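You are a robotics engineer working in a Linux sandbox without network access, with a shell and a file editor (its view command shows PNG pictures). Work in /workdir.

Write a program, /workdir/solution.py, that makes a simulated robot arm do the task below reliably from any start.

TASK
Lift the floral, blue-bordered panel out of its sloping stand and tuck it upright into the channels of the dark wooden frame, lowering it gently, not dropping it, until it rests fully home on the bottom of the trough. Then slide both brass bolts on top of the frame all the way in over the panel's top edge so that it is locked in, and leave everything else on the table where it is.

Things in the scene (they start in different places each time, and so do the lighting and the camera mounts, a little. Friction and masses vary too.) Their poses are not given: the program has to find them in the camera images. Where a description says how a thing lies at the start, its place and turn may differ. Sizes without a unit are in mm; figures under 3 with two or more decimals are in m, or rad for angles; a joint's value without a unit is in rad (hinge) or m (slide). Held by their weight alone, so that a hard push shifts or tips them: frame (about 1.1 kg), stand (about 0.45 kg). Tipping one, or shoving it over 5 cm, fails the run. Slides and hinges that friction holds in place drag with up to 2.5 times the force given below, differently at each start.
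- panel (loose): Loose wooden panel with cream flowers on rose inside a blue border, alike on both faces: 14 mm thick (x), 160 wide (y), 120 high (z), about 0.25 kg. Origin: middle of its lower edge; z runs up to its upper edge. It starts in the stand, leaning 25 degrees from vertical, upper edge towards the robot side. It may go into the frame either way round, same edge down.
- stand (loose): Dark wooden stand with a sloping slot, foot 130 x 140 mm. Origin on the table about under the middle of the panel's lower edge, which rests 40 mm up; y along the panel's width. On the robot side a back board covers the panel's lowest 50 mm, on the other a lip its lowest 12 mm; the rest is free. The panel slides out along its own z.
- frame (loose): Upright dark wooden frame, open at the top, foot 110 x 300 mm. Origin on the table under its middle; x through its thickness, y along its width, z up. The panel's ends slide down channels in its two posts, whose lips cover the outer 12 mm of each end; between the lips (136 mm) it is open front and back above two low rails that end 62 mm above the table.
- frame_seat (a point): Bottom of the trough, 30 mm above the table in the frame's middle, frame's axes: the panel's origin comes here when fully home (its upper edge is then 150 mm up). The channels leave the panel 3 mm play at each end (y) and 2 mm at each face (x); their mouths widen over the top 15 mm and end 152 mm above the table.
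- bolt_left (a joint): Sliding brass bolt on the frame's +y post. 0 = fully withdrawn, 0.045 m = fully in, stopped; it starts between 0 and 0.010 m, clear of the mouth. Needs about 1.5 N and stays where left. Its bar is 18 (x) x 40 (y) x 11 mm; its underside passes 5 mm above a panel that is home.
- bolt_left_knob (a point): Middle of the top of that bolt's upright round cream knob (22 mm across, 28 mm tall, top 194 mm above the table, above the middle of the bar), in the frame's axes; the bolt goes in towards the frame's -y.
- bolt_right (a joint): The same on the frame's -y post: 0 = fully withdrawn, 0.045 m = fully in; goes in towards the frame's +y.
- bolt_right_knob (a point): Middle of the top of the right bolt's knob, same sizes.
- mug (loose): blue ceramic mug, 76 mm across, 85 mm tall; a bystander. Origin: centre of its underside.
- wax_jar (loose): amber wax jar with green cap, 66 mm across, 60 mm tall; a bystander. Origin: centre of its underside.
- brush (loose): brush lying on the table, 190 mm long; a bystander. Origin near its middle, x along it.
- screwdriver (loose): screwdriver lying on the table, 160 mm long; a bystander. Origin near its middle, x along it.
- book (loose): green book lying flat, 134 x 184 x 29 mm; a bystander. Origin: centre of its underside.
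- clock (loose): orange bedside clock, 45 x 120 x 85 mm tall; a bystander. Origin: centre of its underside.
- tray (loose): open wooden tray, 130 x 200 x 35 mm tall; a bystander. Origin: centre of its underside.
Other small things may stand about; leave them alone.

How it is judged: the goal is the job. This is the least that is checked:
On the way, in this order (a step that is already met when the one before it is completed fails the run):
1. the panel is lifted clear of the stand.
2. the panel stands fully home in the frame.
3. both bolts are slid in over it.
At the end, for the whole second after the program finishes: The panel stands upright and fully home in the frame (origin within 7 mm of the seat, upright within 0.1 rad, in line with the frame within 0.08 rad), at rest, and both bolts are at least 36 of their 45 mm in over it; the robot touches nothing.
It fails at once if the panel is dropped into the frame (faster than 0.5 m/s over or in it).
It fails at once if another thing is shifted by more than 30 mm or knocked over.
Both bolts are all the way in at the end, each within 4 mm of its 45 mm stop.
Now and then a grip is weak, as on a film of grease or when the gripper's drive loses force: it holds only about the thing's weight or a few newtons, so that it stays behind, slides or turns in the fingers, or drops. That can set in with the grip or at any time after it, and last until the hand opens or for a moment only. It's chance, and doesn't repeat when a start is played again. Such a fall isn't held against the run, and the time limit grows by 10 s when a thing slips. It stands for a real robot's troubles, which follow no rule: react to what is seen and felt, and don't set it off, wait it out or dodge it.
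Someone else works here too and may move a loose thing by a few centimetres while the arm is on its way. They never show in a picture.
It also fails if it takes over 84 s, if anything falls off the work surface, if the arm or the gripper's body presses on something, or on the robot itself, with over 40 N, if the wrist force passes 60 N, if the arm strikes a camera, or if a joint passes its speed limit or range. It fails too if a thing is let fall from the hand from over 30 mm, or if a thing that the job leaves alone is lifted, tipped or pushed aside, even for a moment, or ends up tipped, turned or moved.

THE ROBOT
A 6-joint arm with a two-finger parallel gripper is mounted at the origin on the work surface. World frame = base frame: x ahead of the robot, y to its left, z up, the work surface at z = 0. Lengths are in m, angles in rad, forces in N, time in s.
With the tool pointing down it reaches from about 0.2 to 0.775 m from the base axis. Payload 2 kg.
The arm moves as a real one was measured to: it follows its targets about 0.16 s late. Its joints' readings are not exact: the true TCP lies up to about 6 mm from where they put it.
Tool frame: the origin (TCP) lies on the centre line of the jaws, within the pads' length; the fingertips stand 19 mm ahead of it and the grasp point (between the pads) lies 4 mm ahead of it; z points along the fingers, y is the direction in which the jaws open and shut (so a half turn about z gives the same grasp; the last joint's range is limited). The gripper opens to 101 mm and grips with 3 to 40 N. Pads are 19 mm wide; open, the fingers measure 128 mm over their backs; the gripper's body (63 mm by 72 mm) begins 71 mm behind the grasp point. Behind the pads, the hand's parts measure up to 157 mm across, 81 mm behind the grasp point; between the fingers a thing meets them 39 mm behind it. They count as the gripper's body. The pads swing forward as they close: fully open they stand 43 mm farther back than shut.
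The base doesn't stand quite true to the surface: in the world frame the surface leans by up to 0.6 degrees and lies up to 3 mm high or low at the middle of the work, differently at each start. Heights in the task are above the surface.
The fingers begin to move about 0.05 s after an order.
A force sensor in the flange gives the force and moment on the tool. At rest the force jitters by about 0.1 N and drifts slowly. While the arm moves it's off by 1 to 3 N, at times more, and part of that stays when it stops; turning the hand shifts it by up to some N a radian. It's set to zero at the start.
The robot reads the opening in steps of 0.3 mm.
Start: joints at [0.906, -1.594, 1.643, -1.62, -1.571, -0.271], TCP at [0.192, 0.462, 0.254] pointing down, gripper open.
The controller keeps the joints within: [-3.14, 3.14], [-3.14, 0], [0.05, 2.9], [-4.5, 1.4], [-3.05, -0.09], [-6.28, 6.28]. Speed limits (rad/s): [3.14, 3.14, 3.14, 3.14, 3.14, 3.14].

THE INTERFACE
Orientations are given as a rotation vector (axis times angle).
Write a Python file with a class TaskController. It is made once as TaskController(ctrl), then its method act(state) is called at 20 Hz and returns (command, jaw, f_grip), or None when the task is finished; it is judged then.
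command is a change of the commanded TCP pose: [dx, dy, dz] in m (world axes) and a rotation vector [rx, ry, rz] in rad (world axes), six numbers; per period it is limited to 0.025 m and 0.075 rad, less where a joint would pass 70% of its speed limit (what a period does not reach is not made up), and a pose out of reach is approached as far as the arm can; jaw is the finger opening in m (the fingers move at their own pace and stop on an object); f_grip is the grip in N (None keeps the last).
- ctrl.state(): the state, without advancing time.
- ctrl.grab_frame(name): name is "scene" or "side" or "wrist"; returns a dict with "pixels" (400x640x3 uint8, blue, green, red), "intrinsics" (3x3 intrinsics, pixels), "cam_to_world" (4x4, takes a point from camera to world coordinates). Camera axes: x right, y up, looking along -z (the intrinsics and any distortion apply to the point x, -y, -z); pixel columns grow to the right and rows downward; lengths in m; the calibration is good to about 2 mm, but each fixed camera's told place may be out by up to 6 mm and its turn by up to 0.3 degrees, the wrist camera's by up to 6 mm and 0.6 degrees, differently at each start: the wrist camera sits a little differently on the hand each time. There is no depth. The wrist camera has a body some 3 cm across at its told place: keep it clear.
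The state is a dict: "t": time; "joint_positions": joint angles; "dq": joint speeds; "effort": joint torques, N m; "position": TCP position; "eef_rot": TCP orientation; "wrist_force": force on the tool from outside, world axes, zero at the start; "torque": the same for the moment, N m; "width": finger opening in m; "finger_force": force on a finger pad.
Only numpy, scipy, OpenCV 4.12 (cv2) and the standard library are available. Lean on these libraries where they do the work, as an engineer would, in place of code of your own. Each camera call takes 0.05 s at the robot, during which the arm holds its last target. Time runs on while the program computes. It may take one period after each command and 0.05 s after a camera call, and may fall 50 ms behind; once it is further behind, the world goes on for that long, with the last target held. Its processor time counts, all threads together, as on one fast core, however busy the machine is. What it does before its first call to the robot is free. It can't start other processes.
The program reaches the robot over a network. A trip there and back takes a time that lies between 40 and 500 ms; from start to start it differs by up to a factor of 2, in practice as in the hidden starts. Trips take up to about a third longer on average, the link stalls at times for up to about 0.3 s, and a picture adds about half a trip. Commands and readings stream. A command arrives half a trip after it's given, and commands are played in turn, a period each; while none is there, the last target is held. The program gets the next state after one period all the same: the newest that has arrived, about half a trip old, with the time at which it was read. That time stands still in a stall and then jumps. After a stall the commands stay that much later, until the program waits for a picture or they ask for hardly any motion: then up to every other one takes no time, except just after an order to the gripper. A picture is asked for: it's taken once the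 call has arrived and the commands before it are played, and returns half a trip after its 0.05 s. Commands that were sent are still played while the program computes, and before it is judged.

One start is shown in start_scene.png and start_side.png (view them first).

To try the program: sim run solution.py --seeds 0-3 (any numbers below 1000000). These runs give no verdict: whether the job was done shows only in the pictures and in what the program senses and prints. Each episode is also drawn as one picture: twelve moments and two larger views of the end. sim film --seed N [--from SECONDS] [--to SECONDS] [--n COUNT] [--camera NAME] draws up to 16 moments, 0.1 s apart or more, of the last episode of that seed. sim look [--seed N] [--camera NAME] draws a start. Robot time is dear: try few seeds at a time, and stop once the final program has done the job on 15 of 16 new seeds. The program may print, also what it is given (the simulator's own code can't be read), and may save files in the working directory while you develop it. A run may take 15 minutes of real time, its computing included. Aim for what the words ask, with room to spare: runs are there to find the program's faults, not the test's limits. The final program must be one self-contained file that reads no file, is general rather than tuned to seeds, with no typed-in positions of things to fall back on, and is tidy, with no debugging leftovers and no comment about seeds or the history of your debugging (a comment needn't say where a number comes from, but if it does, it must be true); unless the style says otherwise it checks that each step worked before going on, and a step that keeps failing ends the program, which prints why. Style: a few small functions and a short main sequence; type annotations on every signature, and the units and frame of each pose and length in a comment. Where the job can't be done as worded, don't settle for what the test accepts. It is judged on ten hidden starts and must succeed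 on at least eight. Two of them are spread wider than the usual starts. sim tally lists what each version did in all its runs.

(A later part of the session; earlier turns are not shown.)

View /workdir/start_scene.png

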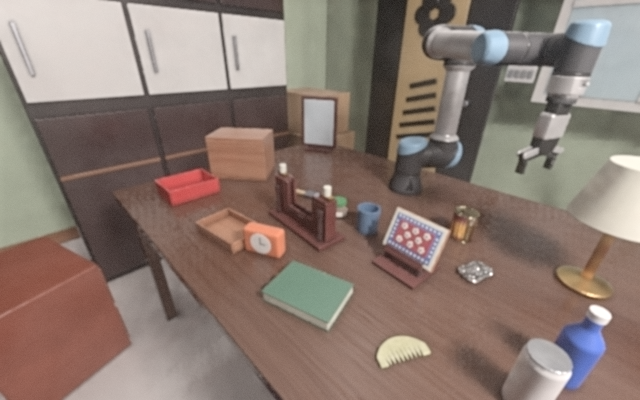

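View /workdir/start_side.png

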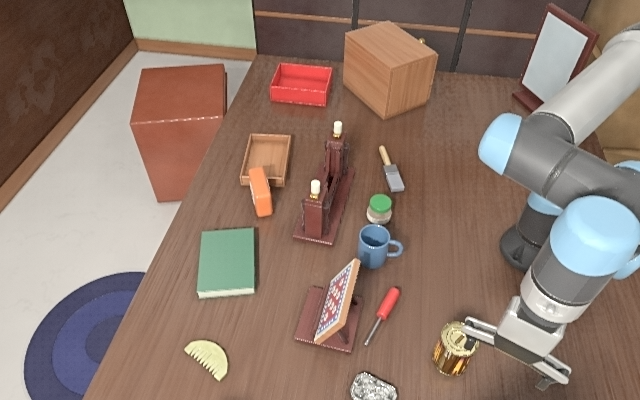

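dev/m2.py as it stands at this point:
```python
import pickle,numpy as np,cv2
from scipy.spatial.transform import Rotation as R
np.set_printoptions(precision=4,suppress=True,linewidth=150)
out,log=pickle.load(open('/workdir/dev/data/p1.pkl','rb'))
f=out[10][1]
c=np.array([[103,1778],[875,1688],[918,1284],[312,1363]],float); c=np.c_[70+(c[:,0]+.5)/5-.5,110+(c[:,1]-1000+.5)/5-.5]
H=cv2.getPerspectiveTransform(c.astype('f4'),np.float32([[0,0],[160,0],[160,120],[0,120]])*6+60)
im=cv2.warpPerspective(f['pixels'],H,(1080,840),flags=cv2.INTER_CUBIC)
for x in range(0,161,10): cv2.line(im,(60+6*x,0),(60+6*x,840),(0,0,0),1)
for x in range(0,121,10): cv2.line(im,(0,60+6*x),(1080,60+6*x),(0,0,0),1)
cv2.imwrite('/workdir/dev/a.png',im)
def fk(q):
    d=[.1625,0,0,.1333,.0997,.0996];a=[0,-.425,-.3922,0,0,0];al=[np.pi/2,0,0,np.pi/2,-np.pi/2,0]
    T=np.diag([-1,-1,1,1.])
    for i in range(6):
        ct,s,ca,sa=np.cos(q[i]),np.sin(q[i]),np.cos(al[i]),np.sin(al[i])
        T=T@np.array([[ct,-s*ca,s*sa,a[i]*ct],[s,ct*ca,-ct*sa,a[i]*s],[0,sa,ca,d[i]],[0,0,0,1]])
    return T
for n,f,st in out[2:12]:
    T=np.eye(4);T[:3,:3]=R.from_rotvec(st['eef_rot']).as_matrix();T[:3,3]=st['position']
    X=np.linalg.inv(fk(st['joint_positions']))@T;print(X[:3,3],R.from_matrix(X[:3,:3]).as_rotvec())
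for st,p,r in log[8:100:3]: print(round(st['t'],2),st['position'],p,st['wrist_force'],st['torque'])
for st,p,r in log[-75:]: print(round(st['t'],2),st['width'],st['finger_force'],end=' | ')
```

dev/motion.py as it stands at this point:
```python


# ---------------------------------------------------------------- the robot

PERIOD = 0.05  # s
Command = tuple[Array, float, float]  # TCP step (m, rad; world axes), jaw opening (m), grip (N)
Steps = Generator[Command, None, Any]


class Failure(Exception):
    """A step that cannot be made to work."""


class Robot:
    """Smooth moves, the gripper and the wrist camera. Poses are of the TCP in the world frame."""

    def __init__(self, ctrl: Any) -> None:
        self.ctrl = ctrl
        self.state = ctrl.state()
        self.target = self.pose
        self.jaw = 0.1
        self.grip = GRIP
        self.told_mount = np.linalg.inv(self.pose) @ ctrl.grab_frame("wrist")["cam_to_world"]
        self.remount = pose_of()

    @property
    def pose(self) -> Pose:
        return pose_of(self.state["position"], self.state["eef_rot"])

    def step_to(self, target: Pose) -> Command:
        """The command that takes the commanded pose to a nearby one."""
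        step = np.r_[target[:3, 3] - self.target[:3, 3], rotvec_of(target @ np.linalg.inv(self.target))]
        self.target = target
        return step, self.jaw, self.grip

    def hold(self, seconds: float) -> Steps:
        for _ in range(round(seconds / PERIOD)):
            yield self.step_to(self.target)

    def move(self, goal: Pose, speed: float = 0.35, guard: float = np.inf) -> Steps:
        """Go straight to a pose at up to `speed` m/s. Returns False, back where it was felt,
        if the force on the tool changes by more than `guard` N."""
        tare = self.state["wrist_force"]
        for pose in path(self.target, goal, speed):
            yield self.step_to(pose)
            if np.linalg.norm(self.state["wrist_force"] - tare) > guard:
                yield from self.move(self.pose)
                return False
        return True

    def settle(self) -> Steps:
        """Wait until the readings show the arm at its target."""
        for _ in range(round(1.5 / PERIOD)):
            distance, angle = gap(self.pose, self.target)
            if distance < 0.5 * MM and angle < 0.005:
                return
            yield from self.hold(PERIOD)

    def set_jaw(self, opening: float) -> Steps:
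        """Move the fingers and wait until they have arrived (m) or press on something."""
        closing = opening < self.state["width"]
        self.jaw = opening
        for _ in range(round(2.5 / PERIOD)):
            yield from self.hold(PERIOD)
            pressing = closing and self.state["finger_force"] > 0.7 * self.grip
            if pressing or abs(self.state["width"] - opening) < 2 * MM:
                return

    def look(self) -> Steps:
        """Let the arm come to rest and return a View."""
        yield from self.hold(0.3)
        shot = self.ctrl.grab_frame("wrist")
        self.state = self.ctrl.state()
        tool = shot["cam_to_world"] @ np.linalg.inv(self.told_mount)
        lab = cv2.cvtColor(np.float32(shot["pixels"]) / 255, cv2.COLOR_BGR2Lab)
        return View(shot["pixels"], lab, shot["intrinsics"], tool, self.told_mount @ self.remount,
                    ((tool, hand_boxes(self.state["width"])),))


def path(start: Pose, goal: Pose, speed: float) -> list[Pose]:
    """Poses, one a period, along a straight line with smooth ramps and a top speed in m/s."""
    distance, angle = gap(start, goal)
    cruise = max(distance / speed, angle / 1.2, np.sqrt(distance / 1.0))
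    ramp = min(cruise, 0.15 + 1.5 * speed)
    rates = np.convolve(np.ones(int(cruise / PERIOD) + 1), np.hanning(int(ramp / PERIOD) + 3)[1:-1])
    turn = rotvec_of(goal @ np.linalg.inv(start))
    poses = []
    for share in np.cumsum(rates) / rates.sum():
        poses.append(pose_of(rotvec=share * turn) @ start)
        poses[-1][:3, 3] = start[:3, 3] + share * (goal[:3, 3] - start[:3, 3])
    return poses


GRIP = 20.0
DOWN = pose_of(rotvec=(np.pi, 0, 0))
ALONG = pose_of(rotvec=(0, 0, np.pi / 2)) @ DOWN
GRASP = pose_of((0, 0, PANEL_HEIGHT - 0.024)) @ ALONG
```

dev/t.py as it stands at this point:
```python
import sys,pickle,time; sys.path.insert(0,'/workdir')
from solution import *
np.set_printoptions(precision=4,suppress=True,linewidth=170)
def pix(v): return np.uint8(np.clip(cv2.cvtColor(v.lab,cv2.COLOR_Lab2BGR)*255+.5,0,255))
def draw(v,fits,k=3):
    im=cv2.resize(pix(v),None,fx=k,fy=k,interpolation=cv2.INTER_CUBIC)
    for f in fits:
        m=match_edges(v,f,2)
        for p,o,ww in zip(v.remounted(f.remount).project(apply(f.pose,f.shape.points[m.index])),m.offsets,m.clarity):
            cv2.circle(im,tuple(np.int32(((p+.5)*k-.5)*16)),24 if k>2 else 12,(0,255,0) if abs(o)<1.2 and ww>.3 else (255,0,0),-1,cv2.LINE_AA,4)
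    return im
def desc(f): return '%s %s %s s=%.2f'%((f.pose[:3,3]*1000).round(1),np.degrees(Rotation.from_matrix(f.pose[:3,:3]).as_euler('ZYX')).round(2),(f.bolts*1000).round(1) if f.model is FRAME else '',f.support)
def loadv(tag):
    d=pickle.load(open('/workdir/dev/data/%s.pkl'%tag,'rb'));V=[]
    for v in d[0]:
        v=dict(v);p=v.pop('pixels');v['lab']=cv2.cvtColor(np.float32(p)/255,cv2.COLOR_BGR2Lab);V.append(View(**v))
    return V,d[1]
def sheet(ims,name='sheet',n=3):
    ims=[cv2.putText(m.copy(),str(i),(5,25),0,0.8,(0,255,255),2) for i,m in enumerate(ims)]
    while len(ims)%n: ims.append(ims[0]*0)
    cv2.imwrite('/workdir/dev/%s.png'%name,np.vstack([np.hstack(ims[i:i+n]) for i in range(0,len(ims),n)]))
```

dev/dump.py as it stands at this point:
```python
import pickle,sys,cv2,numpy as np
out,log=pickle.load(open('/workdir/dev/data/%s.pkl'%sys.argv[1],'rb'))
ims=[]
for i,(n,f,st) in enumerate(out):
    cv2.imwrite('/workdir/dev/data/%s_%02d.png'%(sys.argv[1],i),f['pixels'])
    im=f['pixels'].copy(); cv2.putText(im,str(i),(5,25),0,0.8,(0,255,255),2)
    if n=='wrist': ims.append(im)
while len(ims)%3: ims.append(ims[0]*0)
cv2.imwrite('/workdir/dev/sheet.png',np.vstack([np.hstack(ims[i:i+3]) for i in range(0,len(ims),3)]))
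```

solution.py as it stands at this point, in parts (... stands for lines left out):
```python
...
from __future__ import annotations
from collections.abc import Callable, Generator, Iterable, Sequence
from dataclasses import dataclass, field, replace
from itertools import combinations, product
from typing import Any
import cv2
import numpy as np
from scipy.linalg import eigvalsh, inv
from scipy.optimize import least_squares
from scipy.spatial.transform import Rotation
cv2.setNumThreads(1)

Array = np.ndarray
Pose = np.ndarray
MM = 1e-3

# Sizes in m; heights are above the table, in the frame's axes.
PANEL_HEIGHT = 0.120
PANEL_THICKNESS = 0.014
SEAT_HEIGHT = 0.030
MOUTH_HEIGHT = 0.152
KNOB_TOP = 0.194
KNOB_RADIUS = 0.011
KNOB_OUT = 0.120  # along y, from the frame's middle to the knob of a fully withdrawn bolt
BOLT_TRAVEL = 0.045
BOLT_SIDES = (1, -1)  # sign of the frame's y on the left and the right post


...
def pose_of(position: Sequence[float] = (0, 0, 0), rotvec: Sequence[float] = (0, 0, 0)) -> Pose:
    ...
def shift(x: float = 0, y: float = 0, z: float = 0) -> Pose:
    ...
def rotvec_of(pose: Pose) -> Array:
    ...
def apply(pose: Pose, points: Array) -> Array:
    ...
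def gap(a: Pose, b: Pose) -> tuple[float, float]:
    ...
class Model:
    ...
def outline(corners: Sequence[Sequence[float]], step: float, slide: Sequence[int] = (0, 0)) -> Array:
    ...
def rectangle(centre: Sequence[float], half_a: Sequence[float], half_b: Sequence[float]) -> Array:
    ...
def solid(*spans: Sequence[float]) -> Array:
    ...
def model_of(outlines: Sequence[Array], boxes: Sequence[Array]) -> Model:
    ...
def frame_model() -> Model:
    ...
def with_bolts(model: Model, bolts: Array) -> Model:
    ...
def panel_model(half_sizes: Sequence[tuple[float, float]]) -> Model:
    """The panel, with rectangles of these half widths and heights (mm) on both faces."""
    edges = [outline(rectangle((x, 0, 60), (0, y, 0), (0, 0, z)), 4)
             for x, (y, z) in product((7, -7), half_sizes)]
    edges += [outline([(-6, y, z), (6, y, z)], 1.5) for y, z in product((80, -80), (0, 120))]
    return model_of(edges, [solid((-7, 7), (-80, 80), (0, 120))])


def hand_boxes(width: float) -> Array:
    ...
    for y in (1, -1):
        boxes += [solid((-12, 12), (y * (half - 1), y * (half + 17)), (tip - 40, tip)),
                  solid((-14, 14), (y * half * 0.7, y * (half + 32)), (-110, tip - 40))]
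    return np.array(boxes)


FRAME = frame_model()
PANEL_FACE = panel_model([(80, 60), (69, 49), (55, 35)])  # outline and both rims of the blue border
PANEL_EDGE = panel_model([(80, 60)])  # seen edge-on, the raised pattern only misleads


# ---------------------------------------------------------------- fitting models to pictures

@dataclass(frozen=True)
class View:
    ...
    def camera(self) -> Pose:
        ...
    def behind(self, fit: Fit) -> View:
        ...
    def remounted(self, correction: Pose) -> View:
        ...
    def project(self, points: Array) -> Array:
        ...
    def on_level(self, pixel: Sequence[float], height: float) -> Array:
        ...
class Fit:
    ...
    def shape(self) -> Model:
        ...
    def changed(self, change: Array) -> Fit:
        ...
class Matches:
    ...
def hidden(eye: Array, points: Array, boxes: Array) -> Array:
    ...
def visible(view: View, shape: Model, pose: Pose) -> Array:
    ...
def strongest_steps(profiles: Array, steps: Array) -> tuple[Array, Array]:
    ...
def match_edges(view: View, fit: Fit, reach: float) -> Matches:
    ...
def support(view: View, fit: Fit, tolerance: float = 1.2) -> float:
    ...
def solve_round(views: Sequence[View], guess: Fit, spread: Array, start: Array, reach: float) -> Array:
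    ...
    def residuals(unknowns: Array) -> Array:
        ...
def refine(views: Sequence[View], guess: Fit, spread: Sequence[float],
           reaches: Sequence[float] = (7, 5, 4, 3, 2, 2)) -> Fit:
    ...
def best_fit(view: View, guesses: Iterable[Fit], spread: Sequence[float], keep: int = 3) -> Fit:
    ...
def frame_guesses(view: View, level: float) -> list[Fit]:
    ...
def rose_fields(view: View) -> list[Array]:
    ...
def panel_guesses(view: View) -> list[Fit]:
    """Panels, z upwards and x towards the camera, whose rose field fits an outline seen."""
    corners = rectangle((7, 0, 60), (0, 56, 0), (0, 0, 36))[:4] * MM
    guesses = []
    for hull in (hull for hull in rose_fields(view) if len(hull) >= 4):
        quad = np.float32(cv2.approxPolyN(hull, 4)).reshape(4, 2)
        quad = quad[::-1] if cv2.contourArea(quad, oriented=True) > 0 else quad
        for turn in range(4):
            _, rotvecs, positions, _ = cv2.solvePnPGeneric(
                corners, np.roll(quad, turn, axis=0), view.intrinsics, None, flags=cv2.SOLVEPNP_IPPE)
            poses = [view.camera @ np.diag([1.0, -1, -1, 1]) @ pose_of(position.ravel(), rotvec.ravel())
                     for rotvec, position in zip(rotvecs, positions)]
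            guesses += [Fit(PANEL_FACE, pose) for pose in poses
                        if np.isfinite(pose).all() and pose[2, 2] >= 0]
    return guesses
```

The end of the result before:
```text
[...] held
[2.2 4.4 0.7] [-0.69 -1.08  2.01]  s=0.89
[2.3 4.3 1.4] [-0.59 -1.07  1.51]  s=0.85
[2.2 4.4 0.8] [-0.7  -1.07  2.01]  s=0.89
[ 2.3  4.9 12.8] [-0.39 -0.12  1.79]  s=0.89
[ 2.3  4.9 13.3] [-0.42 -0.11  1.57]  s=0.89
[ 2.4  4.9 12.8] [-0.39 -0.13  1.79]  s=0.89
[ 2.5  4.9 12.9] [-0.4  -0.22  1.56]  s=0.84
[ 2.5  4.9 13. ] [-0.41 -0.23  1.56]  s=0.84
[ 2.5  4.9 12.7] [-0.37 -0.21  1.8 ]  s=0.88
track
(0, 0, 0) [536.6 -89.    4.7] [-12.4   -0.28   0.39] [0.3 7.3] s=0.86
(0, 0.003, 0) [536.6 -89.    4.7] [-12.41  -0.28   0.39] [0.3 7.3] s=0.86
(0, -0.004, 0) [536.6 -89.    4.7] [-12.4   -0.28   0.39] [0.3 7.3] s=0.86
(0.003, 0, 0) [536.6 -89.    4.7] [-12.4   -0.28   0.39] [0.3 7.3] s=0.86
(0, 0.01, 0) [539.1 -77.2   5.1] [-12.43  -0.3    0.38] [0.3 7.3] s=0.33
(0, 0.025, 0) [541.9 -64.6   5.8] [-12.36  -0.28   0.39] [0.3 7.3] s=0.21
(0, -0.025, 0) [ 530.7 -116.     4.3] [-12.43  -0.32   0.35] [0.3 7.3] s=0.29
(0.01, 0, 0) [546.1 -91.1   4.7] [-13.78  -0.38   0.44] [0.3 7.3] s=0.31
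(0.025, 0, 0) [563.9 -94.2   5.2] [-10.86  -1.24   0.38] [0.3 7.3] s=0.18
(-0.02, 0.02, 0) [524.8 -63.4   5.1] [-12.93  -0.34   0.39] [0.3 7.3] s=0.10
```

```bash
cd /workdir/dev; cat > t5.py <<'E'
from t import *
V,L=loadv('p2')
out,log=pickle.load(open('data/p1.pkl','rb'))
M0=V[0].mount;M=V[3].mount
def mk(i):
    n,f,st=out[i];T=f['cam_to_world']@inv(M0)
    return View(cv2.cvtColor(np.float32(f['pixels'])/255,cv2.COLOR_BGR2Lab),f['intrinsics'],T,M,((T,hand_boxes(.1)),))
W=[replace(V[0],mount=M),V[3],mk(9),mk(10),mk(3)]
p=best_fit(V[3],panel_guesses(V[3]),(.01,)*3+(.1,)*3)
for v in W: print(desc(refine([v],p,(.01,)*3+(.1,)*3)))
p=refine(W,p,(.01,)*3+(.1,)*3);print('all',desc(p))
P0=PANEL_FACE.points*1000;T=PANEL_FACE.tangents
ring=np.where(abs(T[:,0])>.9,0,np.where((abs(P0[:,1])>79)|(abs(P0[:,2]-60)>59),0,np.where((abs(P0[:,1])>68)|(abs(P0[:,2]-60)>48),1,2)))
half=np.array([(80,60),(69,49),(55,35.)])
def pts(e):
    e=e.reshape(3,3);P=P0.copy();P[:,0]*=1+e[ring,0]/7;P[:,1]*=1+e[ring,1]/half[ring,0];P[:,2]=60+(P[:,2]-60)*(1+e[ring,2]/half[ring,1]);return P/1000
Ms=[match_edges(v,refine([v],p,(.01,)*3+(.1,)*3),2) for v in W]
def res(x):
    P=apply(p.pose@pose_of(x[:3],x[3:6]),pts(x[6:]))
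    return np.concatenate([m.clarity*np.sqrt(m.weights)*((v.project(P[m.index])-m.found)*m.normals).sum(1) for v,m in zip(W,Ms)]+[x[6:]*.5])
s=least_squares(res,np.zeros(15),loss='cauchy',f_scale=.5,x_scale='jac');print(s.x[:6],s.x[6:].reshape(3,3),np.median(abs(s.fun)),np.median(abs(res(np.zeros(15)))))
print(desc(replace(p,pose=p.pose@pose_of(s.x[:3],s.x[3:6]))))
G=shift(z=.096)@pose_of(rotvec=(0,0,np.pi/2))@pose_of(rotvec=(np.pi,0,0))
ims=[]
for i in (4,5,6,7,8):
    h=refine([V[i]],Fit(PANEL_EDGE,V[i].tool@inv(G) if i>4 else p.pose),(.002,.003,.002,.05,.01,.01)); print(desc(replace(h,pose=G@inv(V[i].tool)@h.pose)))
    ims.append(draw(V[i],[h],7)[600:1900,1750:2250])
cv2.imwrite('a.png',np.hstack(ims[:4]))
E
OMP_NUM_THREADS=1 python3 t5.py
```

View /workdir/dev/a.png

```text
[502.4 323.   41.8] [ 28.91 -24.56   1.12]  s=0.88
[503.1 320.   44.4] [ 29.15 -23.77   0.56]  s=0.74
[503.  320.3  43.9] [ 29.47 -23.71   0.31]  s=0.79
[505.1 321.8  45.3] [ 29.67 -25.15   0.23]  s=0.89
[510.6 315.3  53.7] [ 30.23 -25.93  -1.44]  s=0.77
all [506.  321.6  46. ] [ 29.73 -25.37   0.11]  s=0.75
[ 0.0001  0.0001  0.001   0.0054  0.002  -0.0076] [[ 0.0504 -0.7245 -0.475 ]
 [-0.3372 -0.3289 -1.2786]
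 [ 0.3195 -1.1595 -1.2707]] 0.2854234322083689 0.37124115953886233
[505.7 321.5  47. ] [ 29.24 -25.25   0.62]  s=0.75
[  4.4  -0.2 -59.3] [ 0.23 -0.89 -0.03]  s=0.87
[ 4.   4.3 -0.4] [-0.33 -2.34  2.05]  s=0.91
[2.3 4.4 0.2] [-0.77 -1.15  2.04]  s=0.90
[2.2 4.7 5.1] [-0.53 -0.74  2.12]  s=0.91
[2.2 4.7 4.8] [-0.72 -0.88  2.14]  s=0.88
```

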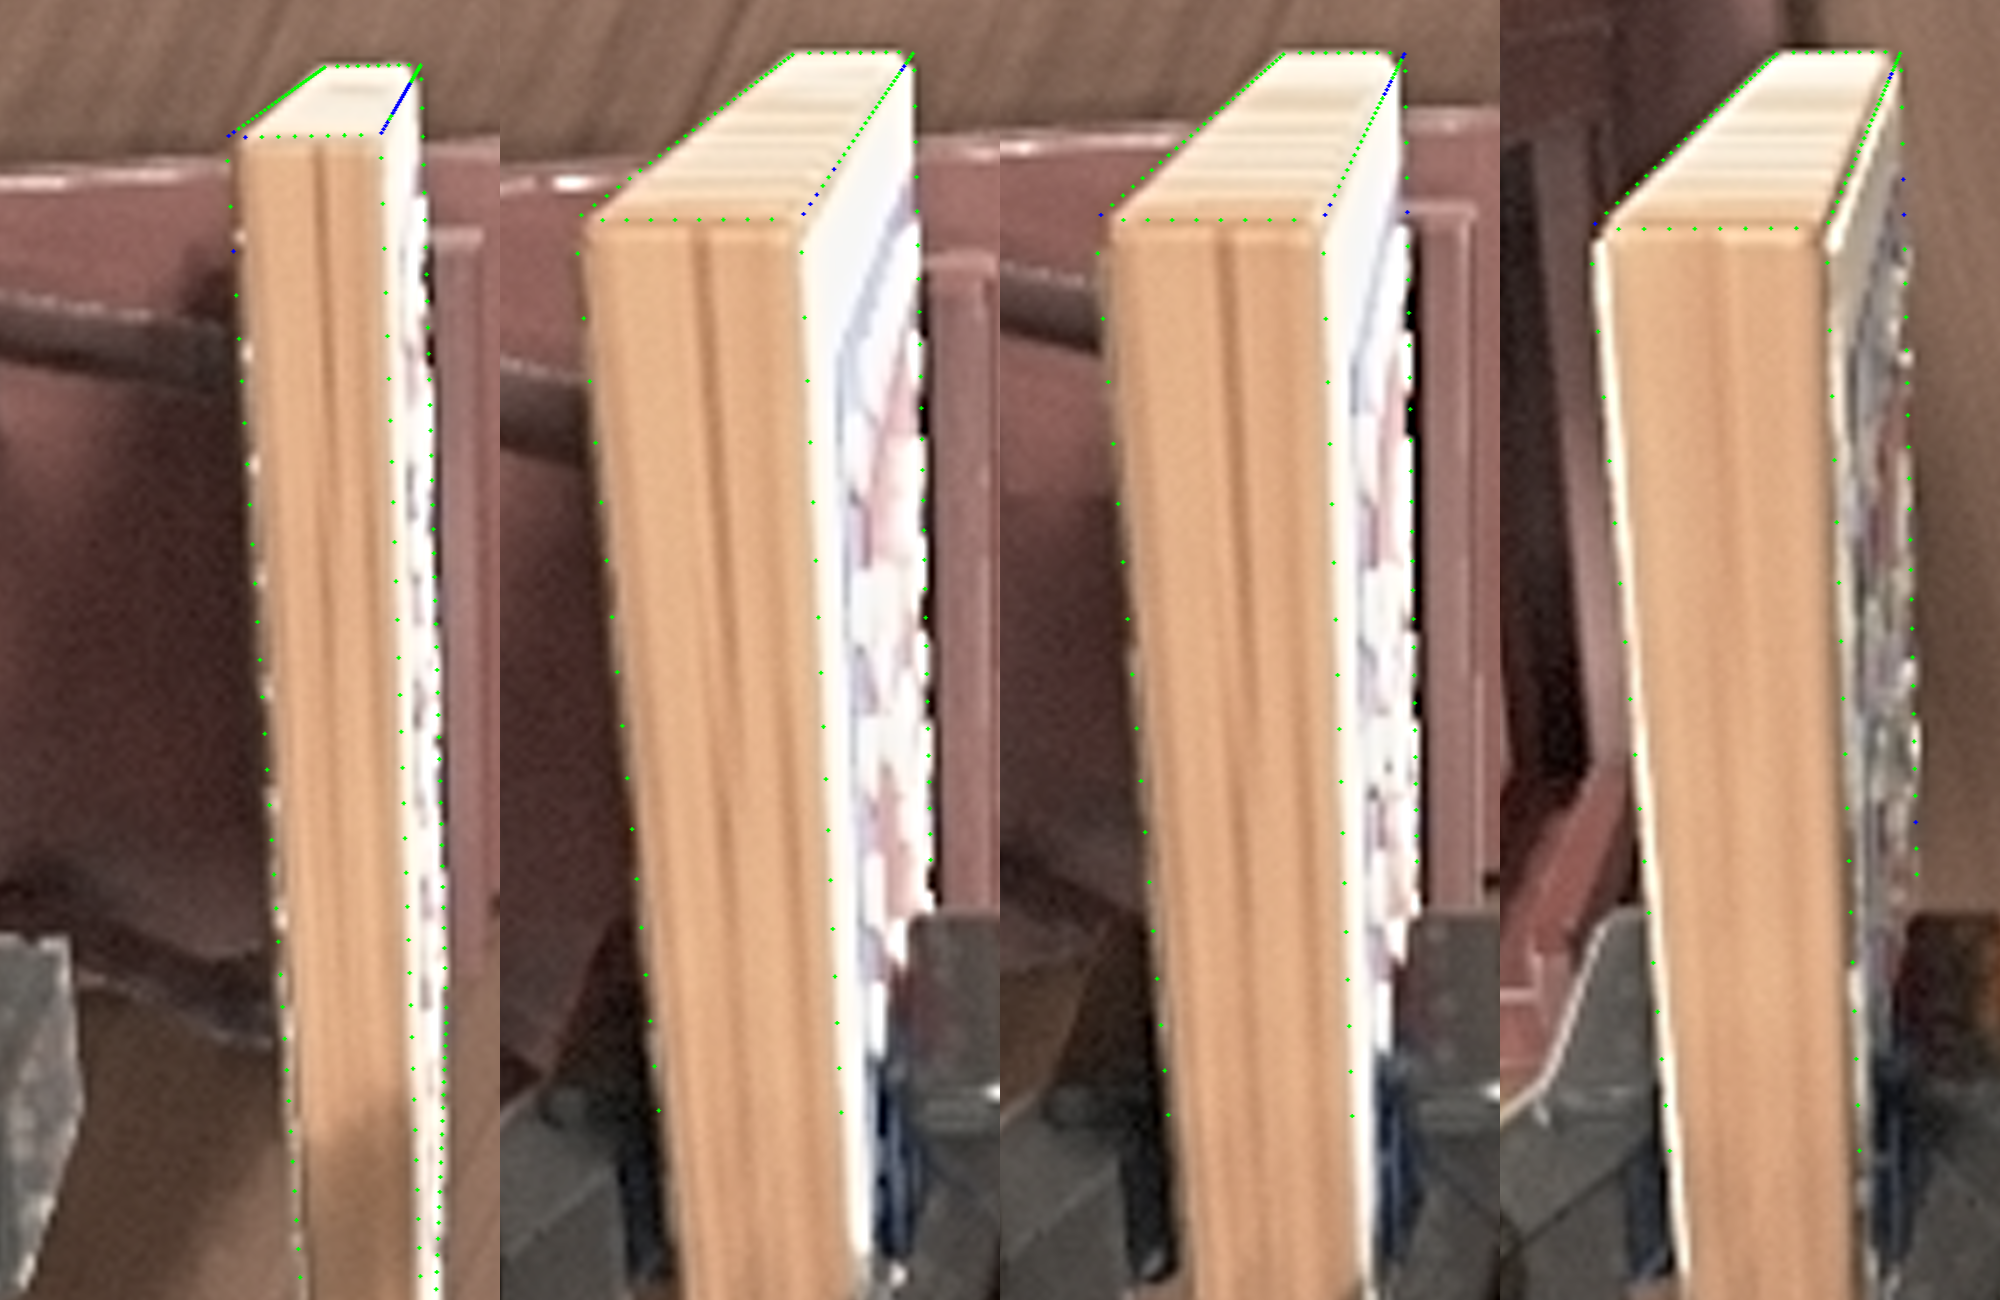

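```bash
cd /workdir; python3 - <<'E'
s=open('solution.py').read()
s=s.replace('''PANEL_HEIGHT = 0.120
PANEL_THICKNESS = 0.014
''','''PANEL_THICKNESS = 0.014
PANEL_MIDDLE = 0.060  # above its lower edge
GRIP_HEIGHT = 0.097  # of the TCP above the panel's lower edge; a panel's pose has its origin here
''')
s=s.replace('''    edges = [outline(rectangle((x, 0, 60), (0, y, 0), (0, 0, z)), 4)
             for x, (y, z) in product((7, -7), half_sizes)]
    edges += [outline([(-6, y, z), (6, y, z)], 1.5) for y, z in product((80, -80), (0, 120))]
    return model_of(edges, [solid((-7, 7), (-80, 80), (0, 120))])
''','''    middle, (end, top) = (PANEL_MIDDLE - GRIP_HEIGHT) / MM, half_sizes[0]
    edges = [outline(rectangle((x, 0, middle), (0, y, 0), (0, 0, z)), 4)
             for x, (y, z) in product((6.8, -6.8), half_sizes)]
    edges += [outline([(-6, y, middle + z), (6, y, middle + z)], 1.5)
              for y, z in product((end, -end), (top, -top))]
    return model_of(edges, [solid((-6.8, 6.8), (-end, end), (middle - top, middle + top))])
''')
s=s.replace("panel_model([(80, 60), (69, 49), (55, 35)])","panel_model([(79.5, 59.5), (68.7, 48.3), (54.3, 34.3)])").replace("panel_model([(80, 60)])","panel_model([(79.7, 59.7)])")
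s=s.replace("corners = rectangle((7, 0, 60), (0, 56, 0), (0, 0, 36))[:4] * MM","corners = rectangle((0.007, 0, PANEL_MIDDLE - GRIP_HEIGHT), (0, 0.056, 0), (0, 0, 0.036))[:4]")
s+='''

# ---------------------------------------------------------------- the robot

PERIOD = 0.05  # s
GRIP, FIRM_GRIP, SOFT_GRIP = 20.0, 35.0, 8.0  # N
JAW_WIDE, JAW_READY = 0.1, 0.045  # m
LOOK_REACH = 0.73  # m from the base axis, as far out as a picture is taken from

Command = tuple[Array, float, float]  # TCP step (m and rad, world axes), jaw opening (m), grip (N)
Steps = Generator[Command, None, Any]


def path(start: Pose, goal: Pose, speed: float) -> list[Pose]:
    """Poses, one a period, along a straight line with smooth ramps and a top speed in m/s."""
    distance, angle = gap(start, goal)
    cruise = max(distance / speed, angle / 1.3, np.sqrt(distance))  # s
    ramp = min(cruise, 0.1 + 1.5 * speed)  # s
    rates = np.convolve(np.ones(int(cruise / PERIOD) + 1), np.hanning(int(ramp / PERIOD) + 3)[1:-1])
    offset, turn = goal[:3, 3] - start[:3, 3], rotvec_of(inv(start) @ goal)
    return [shift(*share * offset) @ start @ pose_of(rotvec=share * turn)
            for share in np.cumsum(rates) / rates.sum()]


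class Robot:
    """Smooth moves, the gripper and the wrist camera. Poses are of the TCP."""

    def __init__(self, ctrl: Any) -> None:
        self.ctrl = ctrl
        self.state = ctrl.state()
        self.target = self.pose
        self.jaw = JAW_WIDE
        self.grip = GRIP
        self.told_mount = inv(self.pose) @ ctrl.grab_frame("wrist")["cam_to_world"]  # tool frame
        self.mount = self.told_mount

    @property
    def pose(self) -> Pose:
        return pose_of(self.state["position"], self.state["eef_rot"])

    def arrived(self) -> bool:
        distance, angle = gap(self.pose, self.target)
        return distance < 1 * MM and angle < 0.01

    def step_to(self, target: Pose) -> Command:
        """The command that takes the commanded pose to a nearby one."""
        step = np.r_[target[:3, 3] - self.target[:3, 3], rotvec_of(target @ inv(self.target))]
        self.target = target
        return step, self.jaw, self.grip

    def wait(self, seconds: float, until: Callable[[], bool] = lambda: False) -> Steps:
        """Hold still for a time, or until a condition is met. Returns whether it was."""
        for _ in range(round(seconds / PERIOD)):
            if until():
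                return True
            yield self.step_to(self.target)
        return False

    def move(self, goal: Pose, speed: float = 0.35) -> Steps:
        """Go straight to a pose at up to `speed` m/s."""
        for pose in path(self.target, goal, speed):
            yield self.step_to(pose)

    def settle(self) -> Steps:
        """Wait for the arm to reach its target, and make up for any motion it left out."""
        if not (yield from self.wait(1.5, self.arrived)):
            goal, self.target = self.target, self.pose
            yield from self.move(goal)

    def probe(self, goal: Pose, speed: float, limit: float) -> Steps:
        """Move until the force changes by `limit` N, and return to where it did. Returns whether."""
        tare = self.state["wrist_force"]

        def touching() -> bool:
            return bool(np.linalg.norm(self.state["wrist_force"] - tare) > limit)

        for pose in path(self.target, goal, speed):
            if touching():
                break
            yield self.step_to(pose)
        yield from self.wait(1.2, lambda: touching() or self.arrived())
        if not touching():
            return False
        yield from self.move(self.pose)
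        return True

    def open(self, opening: float = JAW_READY) -> Steps:
        self.jaw, self.grip = opening, GRIP
        yield from self.wait(2, lambda: self.state["width"] > 0.7 * opening)

    def close(self, grip: float, size: float) -> Steps:
        """Grip with a force (N). Returns whether a thing of about that size (m) is in the hand."""
        self.jaw, self.grip = 0.0, grip
        yield from self.wait(2, lambda: self.state["width"] < size + 3 * MM)
        yield from self.wait(0.15)
        return self.holds(size)

    def holds(self, size: float) -> bool:
        return abs(self.state["width"] - size) < 4 * MM

    def look(self) -> Steps:
        """Let the arm come to rest and return a View."""
        yield from self.wait(0.25)
        shot = self.ctrl.grab_frame("wrist")
        self.state = self.ctrl.state()
        tool = shot["cam_to_world"] @ inv(self.told_mount)
        lab = cv2.cvtColor(np.float32(shot["pixels"]) / 255, cv2.COLOR_BGR2Lab)
        return View(lab, shot["intrinsics"], tool, self.mount, ((tool, hand_boxes(self.state["width"])),))

    def look_from(self, pose: Pose) -> Steps:
        """Go to a pose, drawn in towards the base if it is far out, and return a View."""
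        excess = max(0.0, 1 - LOOK_REACH / np.linalg.norm(pose[:2, 3]))
        yield from self.move(shift(*-excess * pose[:2, 3]) @ pose)
        return (yield from self.look())


# ---------------------------------------------------------------- the job

DOWN = pose_of(rotvec=(np.pi, 0, 0))  # tool pointing down, camera on the far side
ALONG = pose_of(rotvec=(0, 0, np.pi / 2)) @ DOWN  # jaws across a thing's x, camera on its +y side
SURVEY = [shift(0.55, y, 0.38) @ DOWN for y in (0.17, -0.17)]  # two outlooks over the workspace
CARRY_HEIGHT = 0.222  # m, of the panel's lower edge above the table: clear of the knobs
LIFT = 0.060  # m along the panel's z, which takes it past the stand's back board
GOOD_SUPPORT = 0.55

# How far off a guess may be, as in Fit.changed.
FRAME_NEW = (0.01, 0.01, 0.006, 0.01, 0.01, 0.05, 0.006, 0.006)
FRAME_KNOWN = (0.005, 0.005, 0.001, 0.002, 0.002, 0.02)
CAMERA_MOUNT = (0.004, 0.004, 0.002, 0.008, 0.008, 0.008)
PANEL_NEW = (0.01, 0.01, 0.01, 0.1, 0.1, 0.1)
PANEL_FROM_ABOVE = (0.004, 0.003, 0.0005, 0.002, 0.02, 0.02)
PANEL_IN_HAND = (0.0002, 0.002, 0.004, 0.05, 0.005, 0.005)
PANEL_IN_FRAME = (0.001, 0.002, 0.01, 0.02, 0.01, 0.01)


class Setback(Exception):
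    """A step did not work; the hand is empty and clear, so it may be tried again."""


class Failure(Exception):
    """The job cannot be finished."""


@dataclass
class Scene:
    """What is known of the table."""
    frame: Fit
    panel_spots: list[Array]  # world points (m) where the panel may be, the likeliest first


def persist(step: Callable[..., Steps], *arguments: Any, tries: int = 3) -> Steps:
    """Run a step until it works and return its result."""
    for _ in range(tries):
        try:
            return (yield from step(*arguments))
        except Setback as setback:
            print(f"{step.__name__}: {setback}")
    raise Failure(f"{step.__name__} failed {tries} times")


def level_at(pose: Pose, height: float) -> Pose:
    """The tool over a tool pose, at a world height (m), pointing straight down."""
    yaw = np.arctan2(pose[1, 0], pose[0, 0])
    return pose_of((*pose[:2, 3], height), (0, 0, yaw)) @ DOWN


def panel_spots(views: Iterable[View]) -> list[Array]:
    """World points (m) of the patches that look like the panel's face, the largest first."""
    patches = [(cv2.contourArea(hull), view.on_level(cv2.minAreaRect(hull)[0], 0.09))
               for view in views for hull in rose_fields(view)]
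    spots: list[Array] = []
    for _, spot in sorted(patches, key=lambda patch: -patch[0]):
        if all(np.linalg.norm(spot - other) > 0.06 for other in spots):
            spots.append(spot)
    return spots


def survey(robot: Robot) -> Steps:
    """Find the frame, calibrate the camera's mount on it from three views, and return a Scene."""
    views = []
    for outlook in SURVEY:
        views.append((yield from robot.look_from(outlook)))
    frame = max((best_fit(view, frame_guesses(view, 0), FRAME_NEW, keep=2) for view in views),
                key=lambda fit: fit.support)
    if frame.support < GOOD_SUPPORT:
        raise Setback("the frame is not in sight")
    views.append((yield from robot.look_from(frame.pose @ shift(z=0.31) @ ALONG)))
    frame = refine(views, frame, FRAME_NEW + CAMERA_MOUNT, reaches=(12, 9, 7, 5, 4, 3, 2, 2))
    if frame.support < GOOD_SUPPORT:
        raise Setback("the views of the frame disagree")
    robot.mount = robot.mount @ frame.remount
    return Scene(replace(frame, remount=pose_of()), panel_spots(views))


def find_panel(robot: Robot, scene: Scene) -> Steps:
    """Look at the panel's face from close by and return its Fit."""
    for spot in scene.panel_spots[:3]:
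        view = yield from robot.look_from(shift(spot[0] + 0.08, spot[1] - 0.03, 0.27) @ ALONG)
        panel = best_fit(view, panel_guesses(view), PANEL_NEW)
        if panel.support > GOOD_SUPPORT:
            scene.panel_spots = [apply(panel.pose, np.array([0, 0, PANEL_MIDDLE - GRIP_HEIGHT]))]
            return panel
    views = []
    for outlook in SURVEY:
        views.append((yield from robot.look_from(outlook)))
    scene.panel_spots = panel_spots(views)
    raise Setback("the panel is not where it was expected")


def let_go(robot: Robot) -> Steps:
    """Open the hand and draw it back along the fingers, to above the knobs' height."""
    yield from robot.open()
    yield from robot.move(robot.target @ shift(z=-max(0.26 - robot.target[2, 3], 0)))


def grasp(robot: Robot, panel: Fit) -> Steps:
    """Take the panel by the middle of its upper edge."""
    if panel.pose[2, 2] < 0.5:
        raise Failure("the panel lies too flat for the gripper to take it")
    robot.jaw = JAW_READY
    yield from robot.move(panel.pose @ shift(z=0.06) @ ALONG)
    view = yield from robot.look()
    panel = refine([view], Fit(PANEL_EDGE, panel.pose), PANEL_FROM_ABOVE)
    if panel.support < GOOD_SUPPORT:
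        yield from let_go(robot)
        raise Setback("the panel has moved")
    yield from robot.settle()
    blocked = yield from robot.probe(panel.pose @ ALONG, 0.08, 10)
    if blocked or not (yield from robot.close(GRIP, PANEL_THICKNESS)):
        yield from let_go(robot)
        raise Setback("the fingers missed the panel")


def held_panel(robot: Robot, view: View) -> Fit:
    """The panel in the hand, allowing for its having slid or turned; support 0 if it is gone."""
    gripped = view.tool @ inv(ALONG)
    guesses = [Fit(PANEL_EDGE, gripped @ pose_of(rotvec=(turn, 0, 0)) @ shift(z=-slide))
               for turn, slide in product(np.arange(-0.36, 0.37, 0.06), (0, 0.012, 0.024))]
    return best_fit(view, guesses if robot.holds(PANEL_THICKNESS) else [], PANEL_IN_HAND)


def lift(robot: Robot) -> Steps:
    """Draw the panel out of its stand; if it slips on the way, put it back and let go."""
    start = robot.target
    yield from robot.move(start @ shift(z=-LIFT), 0.08)
    view = yield from robot.look()
    held = held_panel(robot, view)
    slide, turn = gap(held.pose @ ALONG, view.tool)
    if held.support > GOOD_SUPPORT and slide < 0.010 and turn < 0.07:
        return
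    if robot.holds(PANEL_THICKNESS):
        slip = inv(held.pose @ ALONG) @ view.tool if held.support > GOOD_SUPPORT else pose_of()
        yield from robot.probe(start @ slip, 0.03, 6)
    yield from let_go(robot)
    raise Setback("the panel slipped in the fingers")


def over_frame(frame: Fit, height: float, x: float = 0) -> Pose:
    """The panel upright, its lower edge at a height (m) and x (m) in the frame's axes."""
    return frame.pose @ shift(x, 0, height + GRIP_HEIGHT)


def find_frame(view: View, last: Fit, bolt_spread: float = 0) -> Fit:
    """The frame in a picture, where it was last or, failing that, wherever it is now."""
    frame = refine([view], last, FRAME_KNOWN + (bolt_spread,) * 2)
    if frame.support > GOOD_SUPPORT:
        return frame
    return best_fit(view, frame_guesses(view, last.pose[2, 3]), FRAME_KNOWN + (0.006, 0.006))


def aim(robot: Robot, scene: Scene) -> Steps:
    """Carry the panel over the frame and see both at once. Returns the tool in the panel's axes."""
    carry = over_frame(scene.frame, CARRY_HEIGHT)[2, 3]
    yield from robot.move(level_at(robot.target, carry), 0.2)
    for aside in (0, -0.13, 0, 0.13, 0):
        yield from robot.move(over_frame(scene.frame, CARRY_HEIGHT, aside) @ ALONG, 0.25)
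        view = yield from robot.look()
        if not robot.holds(PANEL_THICKNESS):
            yield from robot.open()
            raise Setback("the panel fell out of the hand")
        held = held_panel(robot, view)
        frame = find_frame(view.behind(held), scene.frame)
        if frame.support > GOOD_SUPPORT:
            scene.frame = frame
            if not aside and held.support > GOOD_SUPPORT:
                return inv(held.pose) @ view.tool
    raise Failure("the frame and the held panel cannot be seen together")


def lower(robot: Robot, frame: Fit, hold: Pose) -> Steps:
    """Lower the panel, held by the tool at `hold` in its axes, until it rests. Returns whether."""
    yield from robot.move(over_frame(frame, CARRY_HEIGHT) @ hold, 0.1)
    yield from robot.move(over_frame(frame, MOUTH_HEIGHT + 0.012) @ hold, 0.1)
    yield from robot.settle()
    if (yield from robot.probe(over_frame(frame, MOUTH_HEIGHT - 0.022) @ hold, 0.025, 10)):
        return False
    if not (yield from robot.probe(over_frame(frame, SEAT_HEIGHT + 0.010) @ hold, 0.06, 10)):
        robot.grip = SOFT_GRIP  # the fingers slide on the panel rather than ram it into the trough
        yield from robot.probe(over_frame(frame, SEAT_HEIGHT - 0.007) @ hold, 0.01, 6)
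    return True


def inspect(robot: Robot, scene: Scene) -> Steps:
    """Measure the frame and its bolts anew, and return the Fit of a panel standing in it."""
    robot.jaw = JAW_WIDE
    view = yield from robot.look_from(scene.frame.pose @ shift(0.03, -0.01, 0.30) @ ALONG)
    seated = Fit(PANEL_EDGE, over_frame(scene.frame, SEAT_HEIGHT))
    frame = find_frame(view.behind(seated), scene.frame, bolt_spread=0.005)
    if frame.support < GOOD_SUPPORT:
        raise Setback("the frame is not in sight")
    scene.frame = frame
    guesses = [Fit(PANEL_EDGE, over_frame(frame, SEAT_HEIGHT + rise)) for rise in np.arange(0, 0.11, 0.008)]
    return best_fit(view.behind(frame), guesses, PANEL_IN_FRAME, keep=2)


def put_panel_in_frame(robot: Robot, scene: Scene) -> Steps:
    """Take the panel from its stand to the bottom of the frame."""
    panel = yield from persist(find_panel, robot, scene)
    yield from grasp(robot, panel)
    yield from lift(robot)
    for _ in range(3):
        hold = yield from aim(robot, scene)
        if (yield from lower(robot, scene.frame, hold)):
            break
    else:
        raise Failure("the panel does not enter the channels")
    yield from let_go(robot)
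    panel = yield from persist(inspect, robot, scene)
    if panel.support < GOOD_SUPPORT or gap(panel.pose, over_frame(scene.frame, SEAT_HEIGHT))[0] > 0.007:
        raise Failure("the panel is not home")


def slide_bolt(robot: Robot, frame: Fit, side: int, travel: float) -> Steps:
    """Take a bolt, now `travel` (m) in, by its knob and slide it to its stop."""
    def at(bolt: float, height: float) -> Pose:
        return frame.pose @ shift(0, side * (KNOB_OUT - bolt), KNOB_TOP + height) @ ALONG

    robot.jaw = JAW_READY
    yield from robot.move(at(travel, 0.035))
    yield from robot.settle()
    if (not (yield from robot.probe(at(travel, -0.002), 0.06, 10))
            and (yield from robot.close(GRIP, 2 * KNOB_RADIUS))):
        # The frame grips the table hardly harder than a bolt drags, so bear down on it meanwhile.
        yield from robot.move(at(travel, -0.0032), 0.01)
        yield from robot.probe(at(BOLT_TRAVEL + 0.0015, -0.0032), 0.035, 30)
        yield from robot.wait(0.2)
    yield from robot.open()
    yield from robot.move(shift(z=0.04) @ robot.target)


def lock(robot: Robot, scene: Scene) -> Steps:
    """Slide in the bolts that are not at their stops, and check that both are."""
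    for side, travel in zip(BOLT_SIDES, scene.frame.bolts):
        if travel < BOLT_TRAVEL - 0.002:
            yield from slide_bolt(robot, scene.frame, side, travel)
    scene.frame = replace(scene.frame, bolts=np.full(2, BOLT_TRAVEL))
    yield from persist(inspect, robot, scene)
    if scene.frame.bolts.min() < BOLT_TRAVEL - 0.002:
        raise Setback(f"the bolts are only {np.round(scene.frame.bolts / MM)} mm in")


def job(robot: Robot) -> Steps:
    try:
        scene = yield from persist(survey, robot)
        yield from persist(put_panel_in_frame, robot, scene, tries=4)
        yield from persist(lock, robot, scene)
        print("Done: the panel is home and both bolts are in.")
    except Failure as failure:
        print(f"Stopped: {failure}.")


class TaskController:
    """Plays the job's commands, one a period."""

    def __init__(self, ctrl: Any) -> None:
        self.robot = Robot(ctrl)
        self.steps = job(self.robot)

    def act(self, state: dict[str, Any]) -> Command | None:
        self.robot.state = state
        return next(self.steps, None)
'''
open('solution.py','w').write(s)
E
cat > dev/hook.py <<'E'

import pickle, sys, os, time, hashlib
np.set_printoptions(precision=3,suppress=True,linewidth=170)
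_VS=[];_LOG=[];_FITS=[];_R=[None];_depth=[0];_TXT=[]
_print=print
def print(*a):
    t='%5.1f '%_R[0].state['t']+' '.join(map(str,a)) if _R[0] else ' '.join(map(str,a));_TXT.append(t);_print(t)
def _desc(f,ref=None):
    P=f.pose if ref is None else inv(ref)@f.pose
    return '%s %s %s s=%.2f'%((P[:3,3]*1000).round(1),np.degrees(Rotation.from_matrix(P[:3,:3]).as_euler('ZYX')).round(1),(f.bolts*1000).round(1) if f.model is FRAME else '',f.support)
_look=Robot.look
def _l(s):
    v=yield from _look(s);d=dict(v.__dict__);d['pixels']=np.uint8(np.clip(cv2.cvtColor(d.pop('lab'),cv2.COLOR_Lab2BGR)*255+.5,0,255)) if 0 else _last[0];_VS.append(d);return v
Robot.look=_l
_last=[None];_fr=[None]
def _wrap(fn):
    def w(*a,**k):
        _depth[0]+=1;f=fn(*a,**k);_depth[0]-=1
        if not _depth[0]:
            who=sys._getframe(1).f_code.co_name;v=a[0][-1] if isinstance(a[0],list) else a[0]
            ref=v.tool@inv(ALONG) if 'held' in who else over_frame(_fr[0],SEAT_HEIGHT) if who in('inspect','panel_in_frame') and f.model is not FRAME else None
            if f.model is FRAME and f.support>.5:_fr[0]=f
            x=''
            if not np.allclose(f.remount,np.eye(4)):
                X=v.mount@f.remount@inv(v.mount);x=' mount %s %s'%((X[:3,3]*1000).round(1),np.degrees(rotvec_of(X)).round(2))
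            print('  v%d'%(len(_VS)-1),who,'F' if f.model is FRAME else 'P',_desc(f,ref)+x)
            _FITS.append((len(_VS)-1,'F' if f.model is FRAME else 'P' if f.model is PANEL_FACE else 'E',f.pose,f.bolts,f.remount,who))
        return f
    return w
refine=_wrap(refine);best_fit=_wrap(best_fit)
_probe=Robot.probe
def _p(s,goal,speed,limit,*a,**k):
    n=len(_LOG);f0=s.state['wrist_force'];who=sys._getframe(1).f_code.co_name;r=yield from _probe(s,goal,speed,limit,*a,**k)
    d=np.array([l[0]['wrist_force']-f0 for l in _LOG[n:]] or [np.zeros(3)])
    print('  probe',who,r,'left %.1f'%(gap(s.target,goal)[0]*1000),'peak',d[np.linalg.norm(d,axis=1).argmax()].round(1),'ff %.0f w %.1f'%(s.state['finger_force'],s.state['width']*1000));return r
Robot.probe=_p
class _C:
    def __init__(s,c): s.c=c
    def state(s): return s.c.state()
    def grab_frame(s,n):
        f=s.c.grab_frame(n);_last[0]=f['pixels'];return f
_TC=TaskController
class TaskController(_TC):
    def __init__(s,ctrl):
        super().__init__(_C(ctrl));_R[0]=s.robot;s.tag=hashlib.md5(s.robot.told_mount.round(3).tobytes()).hexdigest()[:4];print('tag',s.tag,'t0',s.robot.ctrl.state()['t']);s.n=0
    def save(s): pickle.dump((_VS,_LOG,_FITS,_TXT),open('/workdir/dev/data/%s.pkl'%s.tag,'wb'))
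    def act(s,st):
        _LOG.append((st,s.robot.target,s.robot.jaw,s.robot.grip))
        try: c=super().act(st)
        except BaseException: s.save();raise
        if c is None or len(_VS)>s.n: s.n=len(_VS);s.save()
        return c
E
cat > dev/run.sh <<'E'
cd /workdir; cat solution.py dev/hook.py > dev/dbg.py; sim run dev/dbg.py --seeds $1 2>&1 | tee -a dev/runs.log
E
bash dev/run.sh 0-3
```

```text
seed 0: ran (42.53 s, 1.29 s of it while the program computed)
  peaks (forces smoothed over 0.04 s; joint_speed as a share of its limit): {'wrist_N': 44.94, 'joint_speed': 0.47}
  printed:
      0.0 tag 3005 t0 0.1833
      4.9   v1 <genexpr> F [536.9 -87.5   6.8] [-11.4  -0.1   0.8] [-0.2  9.7] s=0.84
      4.9   v1 <genexpr> F [531.  -89.7   8.5] [-11.4   0.1   0.5] [0.7 8.1] s=0.89
      7.5   v2 survey F [536.3 -89.5   5.2] [-12.3  -0.4   0.2] [0.2 7.4] s=0.80 mount [ 2.6 -2.1  0.8] [-0.46  0.19  0.86]
      9.9   v3 find_panel P [469.9 300.4 136.5] [ 29.3 -24.    0.3]  s=0.79
     11.5   v4 grasp P [469.8 300.6 136.6] [ 29.7 -26.1   0.2]  s=0.87
     12.8   probe grasp False left 0.0 peak [ 1.4 -0.4  0.5] ff 0 w 45.1
     14.9   v5 held_panel P [ 0.1  0.1 -0.1] [-0.4 -0.5 -0.2]  s=0.86
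     18.7   v6 held_panel P [ 1.5  1.4 12.6] [-0.3  0.2 -0.5]  s=0.90
     18.7   v6 find_frame F [536.1 -89.5   5.5] [-12.3  -0.3   0.3] [0.2 7.4] s=0.89
     22.0   probe lower False left 0.0 peak [ 1.5 -0.4  1.3] ff 18 w 13.4
     24.0   probe lower True left 3.6 peak [-10.4   4.3  45.4] ff 27 w 13.4
     26.1   v7 find_frame F [535.9 -89.3   5.3] [-12.3  -0.3   0.3] [0.4 7.3] s=0.85
     26.1   v7 inspect P [-0.  -0.8  2.6] [-0.   0.4 -0.5]  s=0.90
     28.7   probe slide_bolt False left 0.0 peak [-0.3 -1.2 -0.7] ff 0 w 45.1
     32.2   probe slide_bolt False left 0.0 peak [-4.1  2.9 11.6] ff 19 w 21.0
     35.6   probe slide_bolt False left 0.0 peak [-0.2 -0.1 -1.7] ff 0 w 45.1
     38.9   probe slide_bolt False left 0.0 peak [-5.2 -2.9 10.8] ff 19 w 21.0
     41.0   v8 find_frame F [535.5 -89.4   5.7] [-12.3  -0.3   0.2] [44.8 45.3] s=0.84
     41.0   v8 inspect P [ 4.2 -0.8 33.6] [-0.3  1.2 -0.1]  s=0.71
     41.0 Done: the panel is home and both bolts are in.
seed 1: ran (46.55 s, 1.26 s of it while the program computed)
  peaks (forces smoothed over 0.04 s; joint_speed as a share of its limit): {'wrist_N': 22.66, 'joint_speed': 0.57}
  printed:
      0.0 tag 3005 t0 0.2833
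      5.3   v1 <genexpr> F [633.1 236.1   2.8] [12.1  0.4  0.4] [8.2 3.3] s=0.81
      5.3   v1 <genexpr> F [249.8 230.1   0.1] [63.2  1.3 -0.1] [10.   8.5] s=0.34
      8.3   v2 survey F [637.5 229.3   1.2] [11.2  0.2 -0.1] [7.5 2.8] s=0.73 mount [1.3 4.2 0.4] [-0.1   0.29  0.97]
     10.9   v3 find_panel P [457.8 -85.9 131. ] [ -6.3 -24.2  -0.5]  s=0.96
     12.5   v4 grasp P [458.2 -86.  131.3] [ -6.3 -25.6  -0.3]  s=0.90
     13.8   probe grasp False left 0.0 peak [ 0.1  0.8 -1.7] ff 0 w 45.1
     16.2   v5 held_panel P [ 0.1 -0.4 -1.3] [-0.4 -0.3  0.2]  s=0.86
     20.0   v6 held_panel P [ 0.4 -0.3 -0.4] [-0.3 -0.2  0.2]  s=0.71
     20.0   v6 find_frame F [637.5 229.1   0.8] [11.2  0.2 -0.1] [7.5 2.8] s=0.70
     23.3   probe lower False left 0.0 peak [0.4 0.9 0.5] ff 18 w 13.4
     25.4   probe lower False left 0.0 peak [ 0.6  0.5 -1.6] ff 18 w 13.4
     26.9   probe lower True left 8.5 peak [-3.8 -1.  20.8] ff 11 w 13.8
     29.3   v7 find_frame F [637.1 228.5   1. ] [11.2  0.2 -0.4] [7.6 3. ] s=0.78
     29.3   v7 inspect P [-1.2 -0.5  0.4] [-0.2  0.4 -1. ]  s=0.92
     31.9   probe slide_bolt False left 0.0 peak [-0.1 -0.8  1.5] ff 0 w 45.1
     35.3   probe slide_bolt False left 0.0 peak [-3.1  1.7  8.5] ff 19 w 21.0
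     39.1   probe slide_bolt False left 0.0 peak [ 0.8 -1.   1.6] ff 0 w 45.1
     42.6   probe slide_bolt False left 0.0 peak [-3.9 -8.1 12.5] ff 19 w 21.0
     45.0   v8 find_frame F [637.3 227.7   1.4] [11.3  0.3 -0.4] [44.8 45.2] s=0.80
     45.0   v8 inspect P [-0.9 -0.7  4.6] [-0.2  0.4 -0.5]  s=0.60
     45.0 Done: the panel is home and both bolts are in.
seed 2: ran (46.11 s, 1.24 s of it while the program computed)
  peaks (forces smoothed over 0.04 s; joint_speed as a share of its limit): {'wrist_N': 22.09, 'joint_speed': 0.55}
  printed:
      0.0 tag 3005 t0 0.275
      5.3   v1 <genexpr> F [484.6 214.    0.7] [ 8.2  0.5 -0.2] [-2.3 -3.5] s=0.40
      5.3   v1 <genexpr> F [ 527.4 -298.3   -0.7] [-9.8 -0.3 -0. ] [6.4 4.2] s=0.85
      7.9   v2 survey F [ 530.8 -294.4   -2.7] [-10.4  -0.4   0.2] [6.6 4.3] s=0.62 mount [ 4.2 -1.2  1.2] [0.39 0.09 0.64]
     10.6   v3 find_panel P [508.1 154.3 130.7] [-11.7 -25.5   0.7]  s=0.90
     12.2   v4 grasp P [508.6 153.6 131. ] [-11.2 -25.9   0.8]  s=0.90
     13.6   probe grasp False left 0.0 peak [-0.8  0.9  1.6] ff 0 w 45.1
     15.9   v5 held_panel P [0.4 0.2 0.9] [-0.5 -0.2 -0.2]  s=0.93
     20.1   v6 held_panel P [0.6 0.4 2.4] [-0.6 -0.1 -0.1]  s=0.95
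     20.1   v6 find_frame F [ 530.2 -294.4   -2.7] [-10.4  -0.2   0.2] [6.6 4.3] s=0.79
     23.4   probe lower False left 0.0 peak [ 0.7 -1.   0.5] ff 20 w 13.4
     25.5   probe lower False left 0.0 peak [ 1.  -0.6  1.4] ff 20 w 13.4
     26.6   probe lower True left 12.1 peak [-3.4  3.  22.1] ff 10 w 13.8
     28.9   v7 find_frame F [ 530.1 -294.6   -3. ] [-10.4  -0.2   0.1] [6.7 3.9] s=0.83
     28.9   v7 inspect P [-2.  -0.2  0.4] [-0.1  0.5 -0.8]  s=0.89
     31.6   probe slide_bolt False left 0.0 peak [-0.7 -0.7  0.9] ff 0 w 45.1
     35.0   probe slide_bolt False left 0.0 peak [-4.7  1.9 12.8] ff 19 w 21.0
     38.7   probe slide_bolt False left 0.0 peak [-0.9 -1.4  0.6] ff 0 w 45.1
     42.2   probe slide_bolt False left 0.0 peak [-3.1 -2.9 10.4] ff 19 w 21.0
     44.6   v8 find_frame F [ 530.1 -294.7   -1.6] [-10.4  -0.2   0.1] [45.  45.6] s=0.72
     44.6   v8 inspect P [ 3.6  0.1 33.9] [-0.2  1.4 -1.5]  s=0.66
     44.6 Done: the panel is home and both bolts are in.
seed 3: stopped at 19.42 s: the force at the wrist passed 60 N (19.42 s, 1.08 s of it while the program computed)
  peaks (forces smoothed over 0.04 s; joint_speed as a share of its limit): {'wrist_N': 83.34, 'joint_speed': 0.42}; upsets: ['frame was moved 25 mm at 7.2 s']
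  printed:
      0.0 tag 3005 t0 0.25
      5.2   v1 <genexpr> F [619.2 144.6  -0.1] [ 2.8 -0.6 -0.2] [4.8 6. ] s=0.79
      5.2   v1 <genexpr> F [635.6 111.2   0.6] [-13.2   0.2   0.5] [51.2 42.4] s=0.33
      7.9   v2 survey F [604.1 144.5  -5.6] [ 2.   2.8 -0.8] [3.8 6.5] s=0.27 mount [ 7.8 -6.7  1.1] [-0.92 -3.38  0.72]
      7.9 survey: the views of the frame disagree
     12.7   v4 <genexpr> F [605.9 166.3  -1.7] [ 2.8 -0.6 -0.3] [4.5 5.5] s=0.76
     12.7   v4 <genexpr> F [538.5 -40.9   7.7] [-37.7  -0.1   1.7] [2.8 4.7] s=0.24
     15.4   v5 survey F [607.9 164.   -0.3] [ 2.  -1.  -0.7] [5.4 6.3] s=0.70 mount [-0.2  0.9  0.2] [-0.02  0.25  0.77]
     18.0   v6 find_panel P [ 274.5 -161.6 -845. ] [-24.4   4.6 -10.8]  s=0.70
seed 0 drawn, picture: /workdir/pics/film_7_0.png
seed 1 drawn, picture: /workdir/pics/film_7_1.png
seed 2 drawn, picture: /workdir/pics/film_7_2.png
seed 3 drawn, picture: /workdir/pics/film_7_3.png
4 run
```

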